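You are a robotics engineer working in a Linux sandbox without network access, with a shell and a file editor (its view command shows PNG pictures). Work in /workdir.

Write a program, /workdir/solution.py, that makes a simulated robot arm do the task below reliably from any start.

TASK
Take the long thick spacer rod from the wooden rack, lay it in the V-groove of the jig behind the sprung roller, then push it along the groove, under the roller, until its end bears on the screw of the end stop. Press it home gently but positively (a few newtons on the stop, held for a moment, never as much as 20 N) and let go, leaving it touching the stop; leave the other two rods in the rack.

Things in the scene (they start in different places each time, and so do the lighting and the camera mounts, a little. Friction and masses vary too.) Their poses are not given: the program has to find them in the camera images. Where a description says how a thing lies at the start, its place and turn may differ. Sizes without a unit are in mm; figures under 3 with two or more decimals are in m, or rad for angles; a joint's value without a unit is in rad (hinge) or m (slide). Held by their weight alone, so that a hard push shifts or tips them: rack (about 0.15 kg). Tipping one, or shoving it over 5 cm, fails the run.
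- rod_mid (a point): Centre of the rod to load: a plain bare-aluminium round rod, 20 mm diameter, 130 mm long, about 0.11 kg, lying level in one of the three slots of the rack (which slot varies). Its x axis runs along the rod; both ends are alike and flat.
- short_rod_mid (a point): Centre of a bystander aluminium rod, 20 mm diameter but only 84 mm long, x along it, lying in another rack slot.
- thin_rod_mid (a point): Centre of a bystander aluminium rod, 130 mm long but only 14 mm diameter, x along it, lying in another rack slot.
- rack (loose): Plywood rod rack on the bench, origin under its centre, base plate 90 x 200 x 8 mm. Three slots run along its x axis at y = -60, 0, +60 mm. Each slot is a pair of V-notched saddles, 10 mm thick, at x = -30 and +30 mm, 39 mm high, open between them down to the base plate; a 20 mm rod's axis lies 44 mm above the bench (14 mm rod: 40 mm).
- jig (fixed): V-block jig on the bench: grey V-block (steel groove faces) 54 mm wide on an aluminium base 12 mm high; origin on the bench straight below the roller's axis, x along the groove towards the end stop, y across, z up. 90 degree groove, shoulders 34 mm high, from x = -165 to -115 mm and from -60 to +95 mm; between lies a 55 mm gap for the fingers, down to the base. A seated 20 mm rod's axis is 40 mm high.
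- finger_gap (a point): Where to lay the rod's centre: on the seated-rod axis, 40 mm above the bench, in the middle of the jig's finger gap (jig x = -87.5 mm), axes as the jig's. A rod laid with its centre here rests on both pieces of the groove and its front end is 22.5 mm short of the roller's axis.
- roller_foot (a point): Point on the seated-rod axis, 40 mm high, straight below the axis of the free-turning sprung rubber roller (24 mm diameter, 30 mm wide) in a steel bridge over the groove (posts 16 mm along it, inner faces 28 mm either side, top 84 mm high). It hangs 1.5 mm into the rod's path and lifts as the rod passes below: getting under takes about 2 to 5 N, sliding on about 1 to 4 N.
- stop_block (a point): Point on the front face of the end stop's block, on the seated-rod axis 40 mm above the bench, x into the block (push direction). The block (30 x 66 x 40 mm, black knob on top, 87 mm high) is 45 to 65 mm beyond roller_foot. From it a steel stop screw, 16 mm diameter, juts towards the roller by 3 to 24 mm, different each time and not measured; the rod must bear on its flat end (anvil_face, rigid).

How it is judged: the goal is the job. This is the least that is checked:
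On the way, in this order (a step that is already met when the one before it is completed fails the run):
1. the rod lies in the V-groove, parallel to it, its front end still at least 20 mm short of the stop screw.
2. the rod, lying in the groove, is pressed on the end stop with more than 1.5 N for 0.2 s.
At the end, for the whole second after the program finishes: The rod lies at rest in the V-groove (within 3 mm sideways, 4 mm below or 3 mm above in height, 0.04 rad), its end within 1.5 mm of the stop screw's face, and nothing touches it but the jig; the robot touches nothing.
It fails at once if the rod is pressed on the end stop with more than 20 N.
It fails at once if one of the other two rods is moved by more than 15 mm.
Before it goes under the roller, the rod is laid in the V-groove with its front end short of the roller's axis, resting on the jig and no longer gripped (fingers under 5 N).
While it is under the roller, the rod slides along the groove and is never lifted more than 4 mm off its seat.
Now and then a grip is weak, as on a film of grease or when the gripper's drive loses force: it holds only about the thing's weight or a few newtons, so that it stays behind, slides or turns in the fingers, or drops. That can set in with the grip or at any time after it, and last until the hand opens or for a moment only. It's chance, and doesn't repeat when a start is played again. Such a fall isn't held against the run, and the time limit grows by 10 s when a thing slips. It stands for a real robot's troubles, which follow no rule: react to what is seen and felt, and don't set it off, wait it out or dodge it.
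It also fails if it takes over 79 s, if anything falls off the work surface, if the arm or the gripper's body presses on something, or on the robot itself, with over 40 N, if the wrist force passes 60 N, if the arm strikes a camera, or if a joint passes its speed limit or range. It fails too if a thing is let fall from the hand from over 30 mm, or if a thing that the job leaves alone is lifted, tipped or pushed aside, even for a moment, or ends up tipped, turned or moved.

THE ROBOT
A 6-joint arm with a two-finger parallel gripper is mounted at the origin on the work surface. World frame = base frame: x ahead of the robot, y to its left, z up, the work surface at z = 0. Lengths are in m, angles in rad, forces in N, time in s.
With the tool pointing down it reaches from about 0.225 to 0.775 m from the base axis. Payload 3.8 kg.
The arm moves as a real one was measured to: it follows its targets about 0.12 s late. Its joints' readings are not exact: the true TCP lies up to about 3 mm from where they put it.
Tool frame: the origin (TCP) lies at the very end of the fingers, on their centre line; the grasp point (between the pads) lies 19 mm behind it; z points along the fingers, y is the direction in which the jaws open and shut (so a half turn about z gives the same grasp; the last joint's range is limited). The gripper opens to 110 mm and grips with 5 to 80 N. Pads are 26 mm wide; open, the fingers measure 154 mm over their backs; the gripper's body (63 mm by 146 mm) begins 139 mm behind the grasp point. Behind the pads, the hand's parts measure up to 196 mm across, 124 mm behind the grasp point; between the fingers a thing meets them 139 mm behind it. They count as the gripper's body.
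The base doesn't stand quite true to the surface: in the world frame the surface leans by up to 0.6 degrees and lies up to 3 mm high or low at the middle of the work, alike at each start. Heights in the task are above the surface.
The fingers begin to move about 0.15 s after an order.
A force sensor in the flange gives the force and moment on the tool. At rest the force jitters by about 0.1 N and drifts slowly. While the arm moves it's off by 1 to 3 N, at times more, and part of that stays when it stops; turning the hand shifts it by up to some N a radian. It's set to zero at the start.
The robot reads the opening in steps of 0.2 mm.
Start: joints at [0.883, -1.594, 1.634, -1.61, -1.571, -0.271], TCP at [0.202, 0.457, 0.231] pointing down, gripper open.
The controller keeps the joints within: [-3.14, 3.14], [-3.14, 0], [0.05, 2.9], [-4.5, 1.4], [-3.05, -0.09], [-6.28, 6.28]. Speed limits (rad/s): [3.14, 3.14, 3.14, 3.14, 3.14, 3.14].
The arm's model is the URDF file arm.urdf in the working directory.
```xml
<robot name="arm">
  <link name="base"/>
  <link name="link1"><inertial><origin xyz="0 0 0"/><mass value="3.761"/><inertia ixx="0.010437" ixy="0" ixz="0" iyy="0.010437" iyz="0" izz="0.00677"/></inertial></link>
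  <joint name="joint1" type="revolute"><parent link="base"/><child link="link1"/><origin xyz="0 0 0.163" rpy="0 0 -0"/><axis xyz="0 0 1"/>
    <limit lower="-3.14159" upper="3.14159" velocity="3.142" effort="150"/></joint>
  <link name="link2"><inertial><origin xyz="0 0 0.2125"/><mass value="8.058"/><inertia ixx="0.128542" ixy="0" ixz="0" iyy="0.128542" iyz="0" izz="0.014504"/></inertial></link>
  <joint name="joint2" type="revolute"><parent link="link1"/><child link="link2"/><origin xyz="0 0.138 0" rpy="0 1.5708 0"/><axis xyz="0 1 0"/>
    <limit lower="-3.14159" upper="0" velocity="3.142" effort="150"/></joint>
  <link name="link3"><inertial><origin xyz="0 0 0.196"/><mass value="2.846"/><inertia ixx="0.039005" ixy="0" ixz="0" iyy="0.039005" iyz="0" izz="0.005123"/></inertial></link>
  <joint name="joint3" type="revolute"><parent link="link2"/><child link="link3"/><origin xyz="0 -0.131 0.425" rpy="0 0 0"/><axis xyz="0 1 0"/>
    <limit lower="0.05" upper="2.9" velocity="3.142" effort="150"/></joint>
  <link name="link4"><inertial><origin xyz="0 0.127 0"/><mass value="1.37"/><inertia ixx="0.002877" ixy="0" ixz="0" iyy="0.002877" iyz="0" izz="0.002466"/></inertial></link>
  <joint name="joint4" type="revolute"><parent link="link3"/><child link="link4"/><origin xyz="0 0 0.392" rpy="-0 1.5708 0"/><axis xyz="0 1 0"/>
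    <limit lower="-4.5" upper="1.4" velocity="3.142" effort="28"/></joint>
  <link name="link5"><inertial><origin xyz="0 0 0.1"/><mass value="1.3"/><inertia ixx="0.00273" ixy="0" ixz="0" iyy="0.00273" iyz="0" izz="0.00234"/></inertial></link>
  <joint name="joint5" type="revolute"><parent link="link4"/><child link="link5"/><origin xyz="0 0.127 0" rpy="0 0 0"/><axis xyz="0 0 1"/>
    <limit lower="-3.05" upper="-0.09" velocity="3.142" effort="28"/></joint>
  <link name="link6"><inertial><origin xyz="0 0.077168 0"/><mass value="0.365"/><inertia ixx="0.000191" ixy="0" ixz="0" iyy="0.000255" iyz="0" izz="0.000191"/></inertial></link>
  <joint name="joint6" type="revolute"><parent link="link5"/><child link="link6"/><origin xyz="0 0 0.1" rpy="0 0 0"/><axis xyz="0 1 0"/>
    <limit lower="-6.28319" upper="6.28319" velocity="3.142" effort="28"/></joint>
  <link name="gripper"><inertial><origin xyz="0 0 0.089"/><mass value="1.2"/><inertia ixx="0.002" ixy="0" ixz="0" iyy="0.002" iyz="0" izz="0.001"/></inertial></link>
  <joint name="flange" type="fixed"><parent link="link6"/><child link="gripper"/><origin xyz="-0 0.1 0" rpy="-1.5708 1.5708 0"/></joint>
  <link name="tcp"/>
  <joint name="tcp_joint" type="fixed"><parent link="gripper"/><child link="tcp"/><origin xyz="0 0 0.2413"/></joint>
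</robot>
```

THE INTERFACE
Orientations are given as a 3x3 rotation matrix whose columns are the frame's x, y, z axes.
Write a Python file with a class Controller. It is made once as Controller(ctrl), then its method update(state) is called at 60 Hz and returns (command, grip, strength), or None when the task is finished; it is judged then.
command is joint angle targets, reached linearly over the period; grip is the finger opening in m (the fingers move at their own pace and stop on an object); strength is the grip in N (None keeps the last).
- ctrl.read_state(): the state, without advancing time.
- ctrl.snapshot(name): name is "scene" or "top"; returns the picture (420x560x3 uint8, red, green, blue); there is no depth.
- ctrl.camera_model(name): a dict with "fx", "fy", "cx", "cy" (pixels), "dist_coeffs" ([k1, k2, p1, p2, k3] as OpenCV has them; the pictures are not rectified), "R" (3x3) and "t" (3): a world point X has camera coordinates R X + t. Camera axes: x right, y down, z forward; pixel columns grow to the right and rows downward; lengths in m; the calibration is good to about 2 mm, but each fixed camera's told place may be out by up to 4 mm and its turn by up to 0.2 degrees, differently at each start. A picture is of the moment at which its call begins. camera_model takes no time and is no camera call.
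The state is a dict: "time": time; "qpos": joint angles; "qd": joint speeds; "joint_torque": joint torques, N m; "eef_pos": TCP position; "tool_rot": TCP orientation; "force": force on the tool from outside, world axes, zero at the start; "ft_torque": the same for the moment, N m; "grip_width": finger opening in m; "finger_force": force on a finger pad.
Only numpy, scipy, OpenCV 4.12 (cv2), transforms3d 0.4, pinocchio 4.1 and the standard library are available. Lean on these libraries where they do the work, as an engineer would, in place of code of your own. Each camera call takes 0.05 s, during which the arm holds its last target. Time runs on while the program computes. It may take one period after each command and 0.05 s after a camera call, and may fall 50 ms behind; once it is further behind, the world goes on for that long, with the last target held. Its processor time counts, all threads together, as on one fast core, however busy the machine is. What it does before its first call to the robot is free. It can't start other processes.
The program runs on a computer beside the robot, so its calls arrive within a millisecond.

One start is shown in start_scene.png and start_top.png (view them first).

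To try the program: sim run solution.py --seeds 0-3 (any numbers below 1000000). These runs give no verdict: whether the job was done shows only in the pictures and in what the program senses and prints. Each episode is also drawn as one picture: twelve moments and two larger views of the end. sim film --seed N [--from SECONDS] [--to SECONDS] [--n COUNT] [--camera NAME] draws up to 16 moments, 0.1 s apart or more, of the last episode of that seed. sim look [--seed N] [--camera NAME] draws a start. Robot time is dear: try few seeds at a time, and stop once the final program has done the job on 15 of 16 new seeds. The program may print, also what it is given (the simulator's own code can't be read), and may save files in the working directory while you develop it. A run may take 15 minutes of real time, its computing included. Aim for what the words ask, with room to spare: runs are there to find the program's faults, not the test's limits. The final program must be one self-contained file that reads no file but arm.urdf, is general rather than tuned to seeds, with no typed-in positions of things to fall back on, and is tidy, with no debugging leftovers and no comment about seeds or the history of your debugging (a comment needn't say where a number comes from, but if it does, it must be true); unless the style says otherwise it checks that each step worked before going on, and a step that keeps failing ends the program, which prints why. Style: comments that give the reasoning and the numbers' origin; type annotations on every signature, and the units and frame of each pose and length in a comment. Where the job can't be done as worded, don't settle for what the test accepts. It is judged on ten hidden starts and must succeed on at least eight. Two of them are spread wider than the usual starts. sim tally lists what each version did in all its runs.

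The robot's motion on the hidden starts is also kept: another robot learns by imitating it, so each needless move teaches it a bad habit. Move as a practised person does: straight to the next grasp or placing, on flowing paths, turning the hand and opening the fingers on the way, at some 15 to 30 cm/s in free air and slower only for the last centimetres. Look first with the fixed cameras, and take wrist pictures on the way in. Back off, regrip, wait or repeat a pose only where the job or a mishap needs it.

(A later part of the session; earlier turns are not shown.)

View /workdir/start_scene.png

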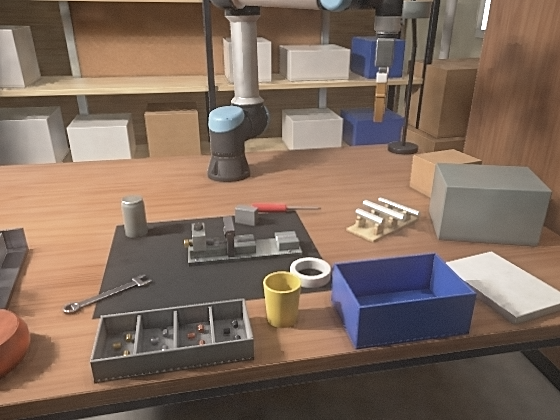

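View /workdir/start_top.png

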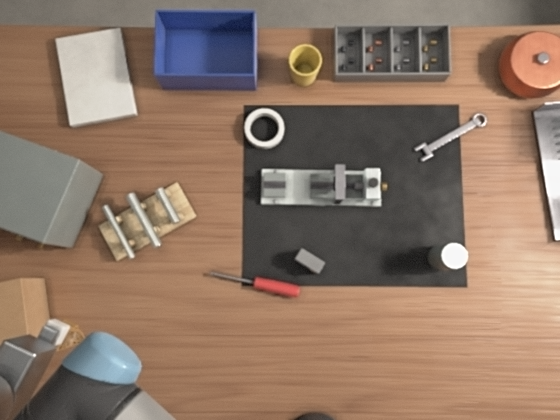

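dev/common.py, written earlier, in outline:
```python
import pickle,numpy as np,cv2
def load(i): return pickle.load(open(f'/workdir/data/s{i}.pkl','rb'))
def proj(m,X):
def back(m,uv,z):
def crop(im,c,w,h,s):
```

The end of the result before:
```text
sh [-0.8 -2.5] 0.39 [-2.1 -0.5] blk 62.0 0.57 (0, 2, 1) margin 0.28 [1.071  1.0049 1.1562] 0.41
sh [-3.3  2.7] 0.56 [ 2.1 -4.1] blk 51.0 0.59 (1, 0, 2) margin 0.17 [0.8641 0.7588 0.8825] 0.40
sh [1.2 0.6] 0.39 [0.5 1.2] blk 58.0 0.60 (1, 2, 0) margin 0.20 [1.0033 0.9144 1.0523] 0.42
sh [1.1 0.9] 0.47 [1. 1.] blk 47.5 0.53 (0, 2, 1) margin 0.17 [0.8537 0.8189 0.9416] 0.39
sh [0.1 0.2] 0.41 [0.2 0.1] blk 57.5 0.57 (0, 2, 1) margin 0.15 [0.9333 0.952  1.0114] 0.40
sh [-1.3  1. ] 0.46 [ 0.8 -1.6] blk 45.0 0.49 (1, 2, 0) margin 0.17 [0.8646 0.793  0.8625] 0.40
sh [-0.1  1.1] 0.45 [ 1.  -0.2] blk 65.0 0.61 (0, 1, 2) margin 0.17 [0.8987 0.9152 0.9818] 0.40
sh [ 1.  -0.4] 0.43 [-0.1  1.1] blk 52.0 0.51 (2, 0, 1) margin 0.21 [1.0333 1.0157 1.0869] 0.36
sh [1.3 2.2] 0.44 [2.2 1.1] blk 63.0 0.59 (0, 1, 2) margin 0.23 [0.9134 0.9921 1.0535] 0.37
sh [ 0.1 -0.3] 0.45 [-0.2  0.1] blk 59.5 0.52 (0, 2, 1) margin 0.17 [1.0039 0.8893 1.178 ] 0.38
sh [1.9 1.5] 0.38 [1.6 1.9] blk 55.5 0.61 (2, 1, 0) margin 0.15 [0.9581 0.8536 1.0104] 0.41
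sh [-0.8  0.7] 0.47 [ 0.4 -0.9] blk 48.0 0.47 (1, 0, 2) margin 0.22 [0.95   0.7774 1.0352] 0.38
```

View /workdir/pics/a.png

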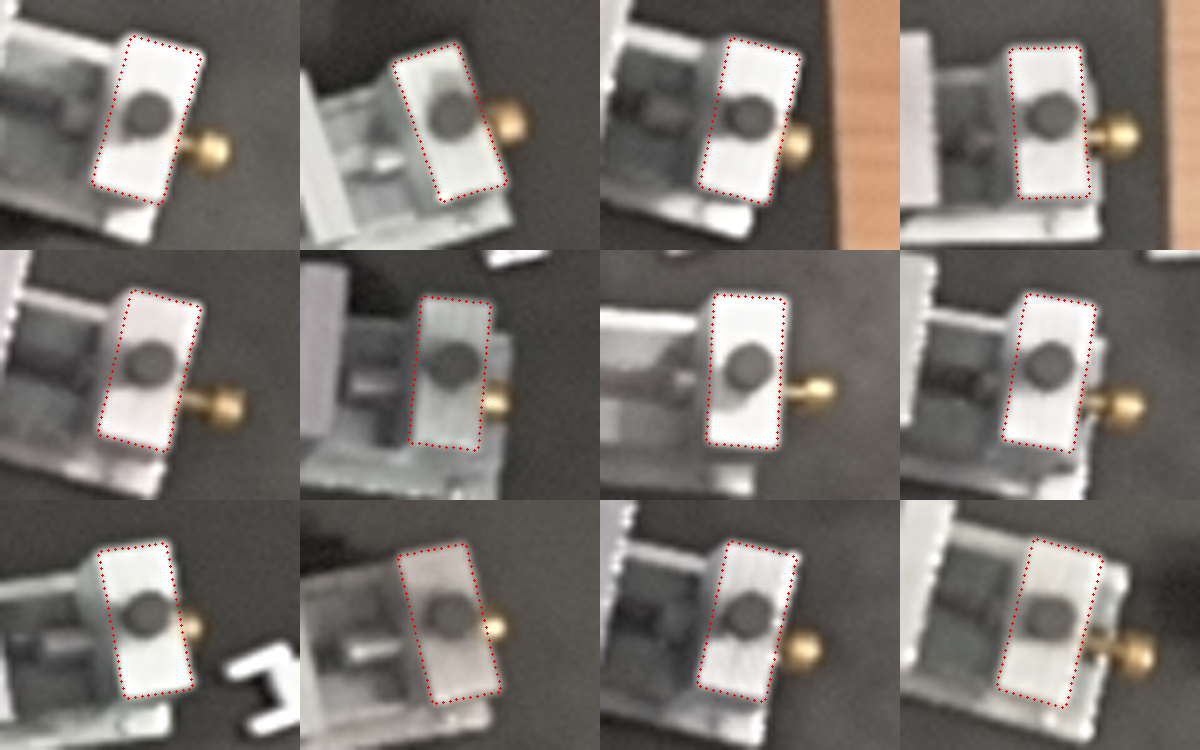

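```bash
cd /workdir; cat > dev/p3_motion.py <<'E'


FREE_SPEED, NEAR_SPEED, FEEL_SPEED = 0.28, 0.12, 0.010
TURN_SPEED = 1.5
LEVER = 0.31
GRIP_FORCE = 40.0
OPENING = 46 * MM


def tool_axes(pose: Array) -> Array:
    return pin.rpy.rpyToMatrix(np.pi, -pose[4], pose[3])


def shifted(pose: Array, offset: Array) -> Array:
    return pose + np.r_[offset, 0, 0]


class Arm:
    def __init__(self) -> None:
        self.model = pin.buildModelFromUrdf("arm.urdf")
        self.data = self.model.createData()
        self.tcp = self.model.getFrameId("tcp")

    def start(self, state):
        self.state = state
        self.joints = np.array(state["qpos"])
        x = BENCH.rotation.T @ state["tool_rot"][:, 0]
        self.target = np.r_[self.position, np.arctan2(x[1], x[0]), 0]
        self.opening = state["grip_width"]

    @property
    def position(self): return BENCH.actInv(np.array(self.state["eef_pos"]))
    @property
    def width(self): return self.state["grip_width"]
    @property
    def pad_force(self): return self.state["finger_force"]
    @property
    def force(self):
        m = self.state["ft_torque"]
        return np.array([-m[1] / LEVER, m[0] / LEVER, self.state["force"][2]])

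    def command(self):
        goal = BENCH * pin.SE3(tool_axes(self.target), self.target[:3])
        for _ in range(2):
            jacobian = pin.computeFrameJacobian(self.model, self.data, self.joints, self.tcp)
            pin.framesForwardKinematics(self.model, self.data, self.joints)
            error = pin.log6(self.data.oMf[self.tcp].actInv(goal)).vector
            self.joints = self.joints + np.linalg.solve(jacobian, error)
        return self.joints, self.opening, GRIP_FORCE

    def path(self, *legs, blend=0.4):
        poses, times = [self.target], [0.0]
        for pose, speed in legs:
            change = pose - poses[-1]
            times.append(times[-1] + max(np.linalg.norm(change[:3]) / speed, np.abs(change[3:]).max() / TURN_SPEED, DT))
            poses.append(pose)
        window = np.hanning(round(blend / DT) + 1)
        ticks = np.arange(DT - blend, times[-1] + blend + DT, DT)
        return np.column_stack([np.convolve(np.interp(ticks, times, c), window / window.sum(), "valid") for c in np.transpose(poses)])

    def move(self, *legs, blend=0.4):
        for self.target in self.path(*legs, blend=blend):
            yield


def periods(t): return range(round(t / DT))


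class Controller:
    def __init__(self, ctrl):
        cv2.setNumThreads(1)
        self.ctrl = ctrl
        self.arm = Arm()
        self.arm.start(ctrl.read_state())
        self.script = self.run()

    def update(self, state):
        self.arm.state = state
        try:
            next(self.script)
        except StopIteration:
            return None
        except (Failure, Mishap) as why:
            print("Giving up:", why)
            return None
        return self.arm.command()

    def look(self):
        return [View(self.ctrl.snapshot(n), self.ctrl.camera_model(n)) for n in ("top", "scene")]

    def run(self):
        top, scene = self.look()
        self.jig = find_jig(top, scene)
        self.anvil = find_anvil_range(top, self.jig)
        self.rack = find_rack(top)
        rod = find_racked_rod(top, self.rack)
        yield from self.pick(rod)
        yield from self.lay()
        yield from self.push()

    def at_jig(self, x, y, z):
        return np.r_[to_bench(self.jig, (x, y, z)), self.jig_yaw, 0]

    def pick(self, rod):
        arm = self.arm
        near = lambda yaw, to: to + (yaw - to + np.pi / 2) % np.pi - np.pi / 2
        y0 = near(np.arctan2(rod.axis[1], rod.axis[0]), arm.target[3])
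        self.jig_yaw = near(self.jig[2], y0)
        grasp = np.r_[rod.centre - GRASP_DEPTH * UP, y0, 0]
        arm.opening = OPENING
        yield from arm.move((shifted(grasp, 0.085 * UP), FREE_SPEED), (shifted(grasp, 0.03 * UP), .2), (grasp, NEAR_SPEED))
        across = tool_axes(grasp)[:, 1]
        side = 0
        arm.opening = 36 * MM
        for k in periods(1.5):
            arm.opening = max(0, arm.opening - 0.03 * DT)
            if k<=10: zero = arm.force
            push = (arm.force - zero) @ across
            if not side and arm.pad_force > 0.2 and abs(push) > 0.2:
                side = -np.sign(push); w0 = arm.width
            if side:
                arm.target = shifted(grasp, -side * across * (w0 - max(arm.width, .0204)) / 2)
            yield
            if arm.width < 21 * MM: break
        print('centred', side, (arm.target - grasp)[:3] @ across)
        arm.opening = 0
        for _ in periods(.35): yield
        print('grip', arm.width, arm.pad_force)

    def lay(self):
        arm = self.arm
        seat = self.at_jig(GAP_X, ERR, SEAT_Z - GRASP_DEPTH)
        across = rot_z(self.jig[2])[:, 1]
        F = []; zero = None; slide = 0; 
        for pose in arm.path((shifted(arm.target, .02 * UP), NEAR_SPEED), (shifted(arm.target, .085 * UP), FREE_SPEED), (shifted(seat, .09 * UP), FREE_SPEED), (shifted(seat, .03 * UP), .2), (shifted(seat, .009 * UP), .08), (shifted(seat, -.005 * UP), FEEL_SPEED)):
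            arm.target = pose
            yield
            F.append(arm.force)
            h = arm.position[2] - seat[2]
            if h > 5.5 * MM: zero = np.mean(F[-10:], 0)
            elif np.mean(F[-2:], 0)[2] - zero[2] > 1.5: break
        print('touch', h)
        for _ in periods(2.5):
            f = arm.force - zero
            arm.target = shifted(arm.target, DT * (.8 * MM * (f @ across) * across + .5 * MM * (f[2] - 6) * UP))
            yield
        print('seat', to_local(self.jig, arm.position)[1], arm.position[2] - seat[2], f)
        arm.opening = OPENING
        for _ in periods(.3): yield

    def push(self):
        arm = self.arm
        y = to_local(self.jig, arm.position)[1]
        along = rot_z(self.jig[2])[:, 0]
        back = ROD_LENGTH + PAD_HALF_WIDTH
        x0 = GAP_X - ROD_LENGTH / 2 - PAD_HALF_WIDTH
        z = 38 * MM
        F = []
        for pose in arm.path((self.at_jig(GAP_X, y, .045), .15), (self.at_jig(GAP_X - .02, y, .064), .2), (self.at_jig(x0 - .016, y, .062), .2), (self.at_jig(x0 - .016, y, z), .1), (self.at_jig(self.anvil[0] - back - .009, y, z), .035), (self.at_jig(self.anvil[1] - back + .012, y, z), FEEL_SPEED), blend=.3):
            arm.target = pose
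            if pose[2] > .052: arm.opening = 0
            yield
            F.append(-arm.force @ along)
            x = to_local(self.jig, arm.position)[0] + back
            if x > self.anvil[0] - .008:
                drag = np.median(F[-25:-5])
                if F[-1] > drag + 2: break
        print('stop', x, self.anvil, drag)
        for _ in periods(.7):
            arm.target = shifted(arm.target, DT * .5 * MM * (drag + 5 + arm.force @ along) * along)
            yield
        yield from arm.move((shifted(arm.target, -.008 * along), .05), (shifted(arm.target, -.015 * along + .07 * UP), .2), blend=.3)
E
cat > dev/logtail.py <<'E'

_Base=Controller
class Controller(_Base):
    def update(s,st):
        r=_Base.update(s,st);a=s.arm
        s.__dict__.setdefault('log',[]).append([st['time'],*a.target,*a.position,*a.force,*st['force'],*st['ft_torque'],st['grip_width'],st['finger_force'],a.opening,*to_local(s.jig,a.position),*(a.force@rot_z(s.jig[2]))])
        if r is None:
            n='%d'%(abs(s.ctrl.camera_model('top')['t'].sum())*1e6%100000);np.save('/workdir/data/log_'+n,s.log);print('log',n)
        return r
    def look(s):
        import pickle
        d={n:[s.ctrl.snapshot(n)] for n in('top','scene')};d.update({n+'_m':s.ctrl.camera_model(n) for n in('top','scene')})
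        s.nl=getattr(s,'nl',-1)+1
        pickle.dump(d,open('/workdir/data/s%d_%d.pkl'%(abs(d['top_m']['t'].sum())*1e6%100000,s.nl),'wb'))
        return [View(d[n][0],d[n+'_m']) for n in('top','scene')]
E
cat > dev/pl.py <<'E'
from common import *
import sys
L=np.load('/workdir/data/log_%s.npy'%sys.argv[1])
if len(sys.argv)>2: L=L[(L[:,0]>float(sys.argv[2]))&(L[:,0]<float(sys.argv[3]))]
plot(L[:,0],[('speed',np.linalg.norm(np.gradient(L[:,6:9],L[:,0],axis=0),axis=1)),('z',L[:,8].clip(0,.12)*1e3),('jig y, z-21',np.c_[L[:,22],L[:,23]-.021].clip(-.012,.012)*1e3),('F jig',L[:,24:27]),('w',L[:,[18,20]].clip(0,.05)*1e3),('pad',L[:,19])],'/workdir/pics/p.png')
E
(cat dev/p1_vision.py dev/p3_motion.py dev/logtail.py; echo ERR=0.005) > dev/t.py; sim run dev/t.py --seeds 0-1
```

```text
seed 0: stopped at 4.28 s: the program stopped with an error, or used up its computing time (4.28 s, 0.38 s of it while the program computed)
  peaks (forces smoothed over 0.04 s; joint_speed as a share of its limit): {'wrist_N': 1.89, 'joint_speed': 0.17}
  printed:
    Traceback (most recent call last):
      File "/workdir/dev/t.py", line 501, in update
        r=_Base.update(s,st);a=s.arm
      File "/workdir/dev/t.py", line 404, in update
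        next(self.script)
        ~~~~^^^^^^^^^^^^^
      File "/workdir/dev/t.py", line 422, in run
        yield from self.lay()
      File "/workdir/dev/t.py", line 465, in lay
        elif np.mean(F[-2:], 0)[2] - zero[2] > 1.5: break
                                     ~~~~^^^
    TypeError: 'NoneType' object is not subscriptable
    centred -1.0 0.0009899999999999907
    grip 0.016720000000000002 40.01000003598165
seed 1: stopped at 3.78 s: the program stopped with an error, or used up its computing time (3.78 s, 0.38 s of it while the program computed)
  peaks (forces smoothed over 0.04 s; joint_speed as a share of its limit): {'wrist_N': 1.78, 'joint_speed': 0.17}
  printed:
    Traceback (most recent call last):
      File "/workdir/dev/t.py", line 501, in update
        r=_Base.update(s,st);a=s.arm
      File "/workdir/dev/t.py", line 404, in update
        next(self.script)
        ~~~~^^^^^^^^^^^^^
      File "/workdir/dev/t.py", line 422, in run
        yield from self.lay()
      File "/workdir/dev/t.py", line 465, in lay
        elif np.mean(F[-2:], 0)[2] - zero[2] > 1.5: break
                                     ~~~~^^^
    TypeError: 'NoneType' object is not subscriptable
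    centred 0 5.541584459885269e-17
    grip 0.016720000000000002 18.310157723972225
seed 0 drawn, picture: /workdir/pics/film_18_0.png
seed 1 drawn, picture: /workdir/pics/film_18_1.png
2 run
```

```bash
cd /workdir; sed -i 's/if h > 5.5 \* MM: zero/if np.linalg.norm(arm.position-seat[:3]) > 5.5 * MM and h > 0: zero/' dev/p3_motion.py; (cat dev/p1_vision.py dev/p3_motion.py dev/logtail.py; echo ERR=0.005) > dev/t.py; sim run dev/t.py --seeds 0-1
```

```text
seed 0: ran (17.78 s, 0.38 s of it while the program computed)
  peaks (forces smoothed over 0.04 s; joint_speed as a share of its limit): {'wrist_N': 13.69, 'joint_speed': 0.58}
  printed:
    numpy/_core/fromnumeric.py:3860: RuntimeWarning: Mean of empty slice.
      return _methods._mean(a, axis=axis, dtype=dtype,
    numpy/_core/_methods.py:144: RuntimeWarning: invalid value encountered in scalar divide
      ret = ret.dtype.type(ret / rcount)
    centred -1.0 0.0009899999999999907
    grip 0.016720000000000002 40.010006540687755
    touch 0.0034778273279360387
    seat 0.0015701194846999634 0.0009235985252490017 [-1.35867669  0.45878012  2.06789425]
    stop 0.04919829307865359 (np.float64(0.038), np.float64(0.059)) 1.3574154684554558
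    log 10317
seed 1: ran (18.26 s, 0.41 s of it while the program computed)
  peaks (forces smoothed over 0.04 s; joint_speed as a share of its limit): {'wrist_N': 10.8, 'joint_speed': 0.17}
  printed:
    numpy/_core/fromnumeric.py:3860: RuntimeWarning: Mean of empty slice.
      return _methods._mean(a, axis=axis, dtype=dtype,
    numpy/_core/_methods.py:144: RuntimeWarning: invalid value encountered in scalar divide
      ret = ret.dtype.type(ret / rcount)
    centred 0 5.541584459885269e-17
    grip 0.016720000000000002 40.00920470774872
    touch 0.0018842409988886165
    seat 0.0026656849214751377 -0.00024702480323551476 [-0.23114497  0.70309728  5.9417694 ]
    stop 0.04253847735517616 (np.float64(0.027000000000000003), np.float64(0.048)) 1.1434933797999687
    log 47660
seed 0 drawn, picture: /workdir/pics/film_20_0.png
seed 1 drawn, picture: /workdir/pics/film_20_1.png
2 run
```

```bash
cd /workdir/dev; python3 pl.py 47660; cp ../pics/p.png ../pics/p2.png; python3 pl.py 10317
```

View /workdir/pics/p.png

View /workdir/pics/p2.png

View /workdir/pics/film_20_0.png

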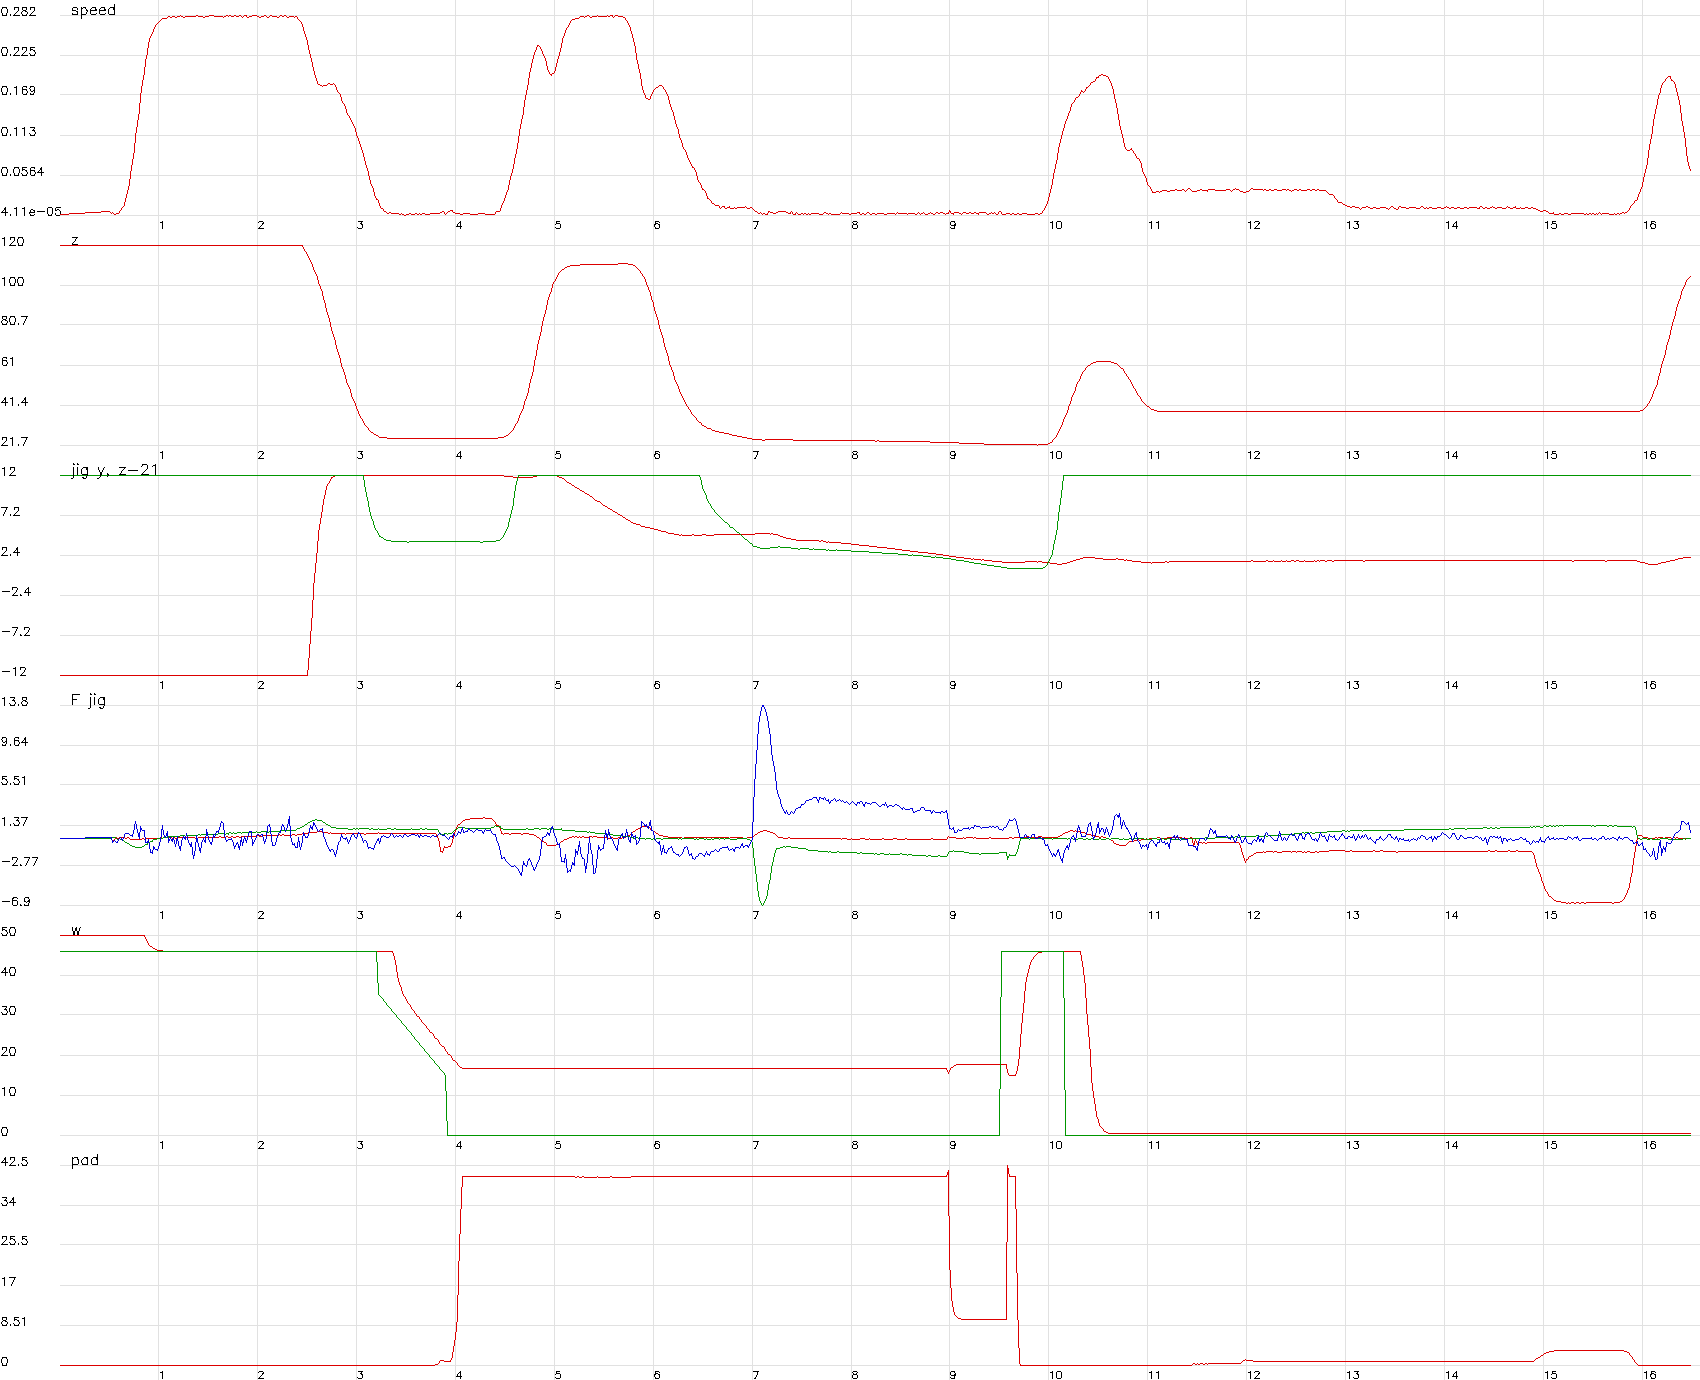

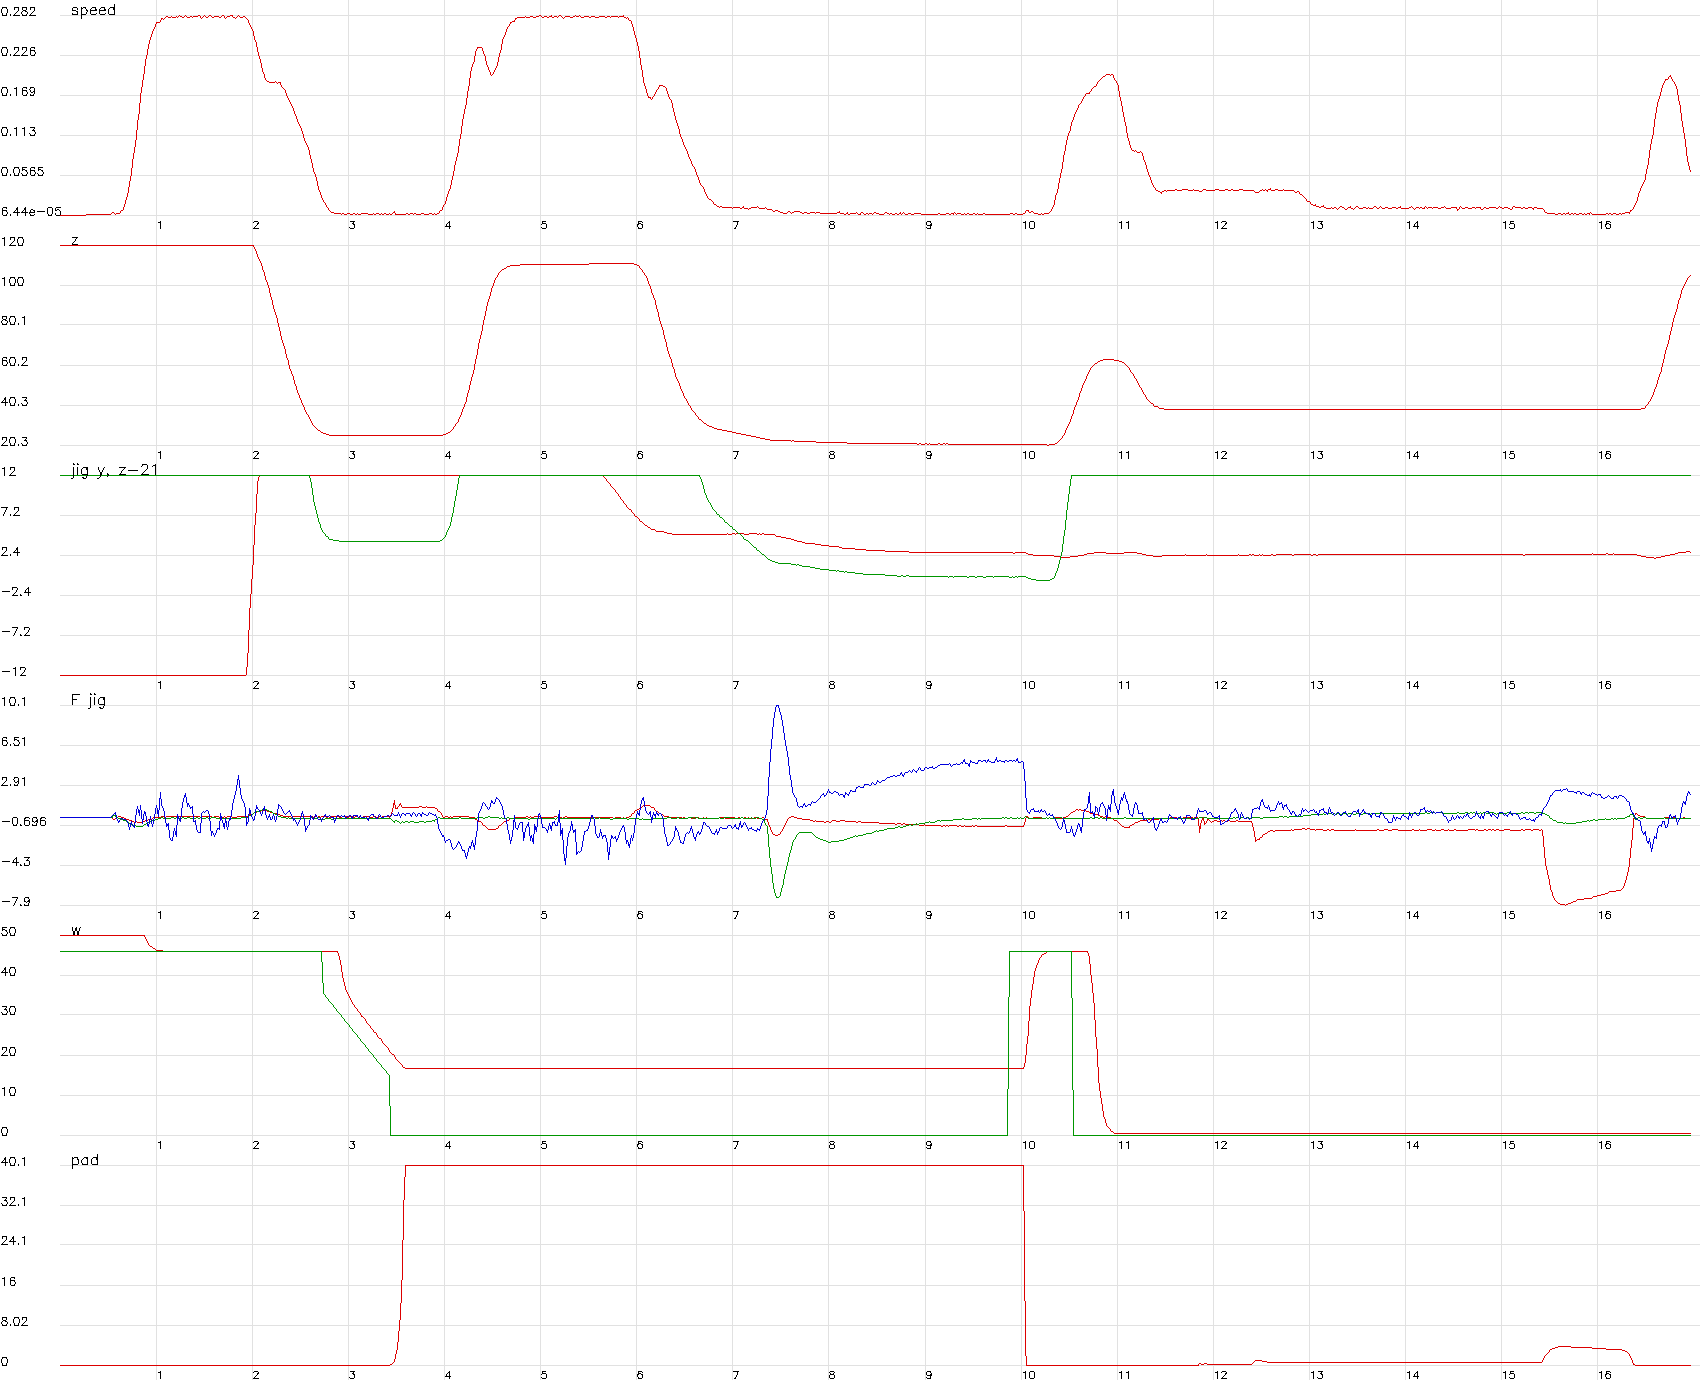

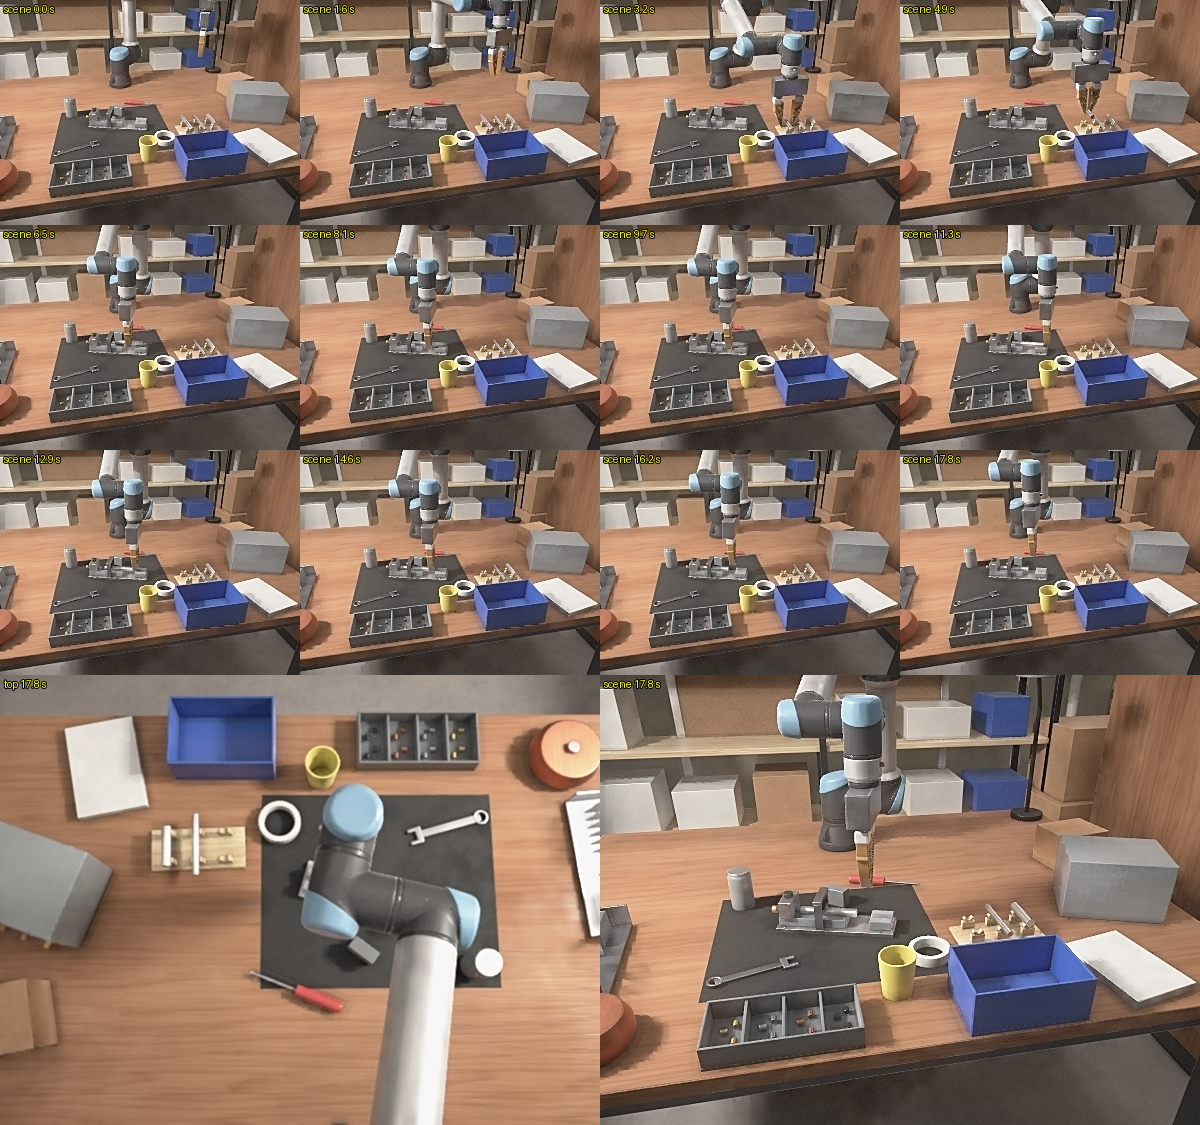

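```bash
cd /workdir/dev; python3 - <<'E'
from common import *
d=load(9)
a=cv2.resize(d['top'][0],None,fx=2,fy=2);b=cv2.resize(d['scene'][0],None,fx=2,fy=2)
for uv in[(77,168),(46,250),(453,253),(381,258)]:
    for z in np.arange(0,.2,.02):
        p=back(d['top_m'],uv,z);q=(proj(d['scene_m'],p)*2).astype(int);cv2.circle(b,tuple(map(int,q)),2,(255,0,0) if round(z*100)%10 else (0,255,0),-1)
    print(back(d['top_m'],uv,.13));cv2.circle(a,(uv[0]*2,uv[1]*2),3,(255,0,0),-1)
cv2.imwrite('../pics/a.png',np.vstack([a[200:700],b[200:600]])[...,::-1])
E
```

View /workdir/pics/a.png

```text
[0.604  0.4898 0.13  ]
[0.4366 0.5439 0.13  ]
[ 0.4084 -0.2684  0.13  ]
[ 0.4017 -0.1254  0.13  ]
```

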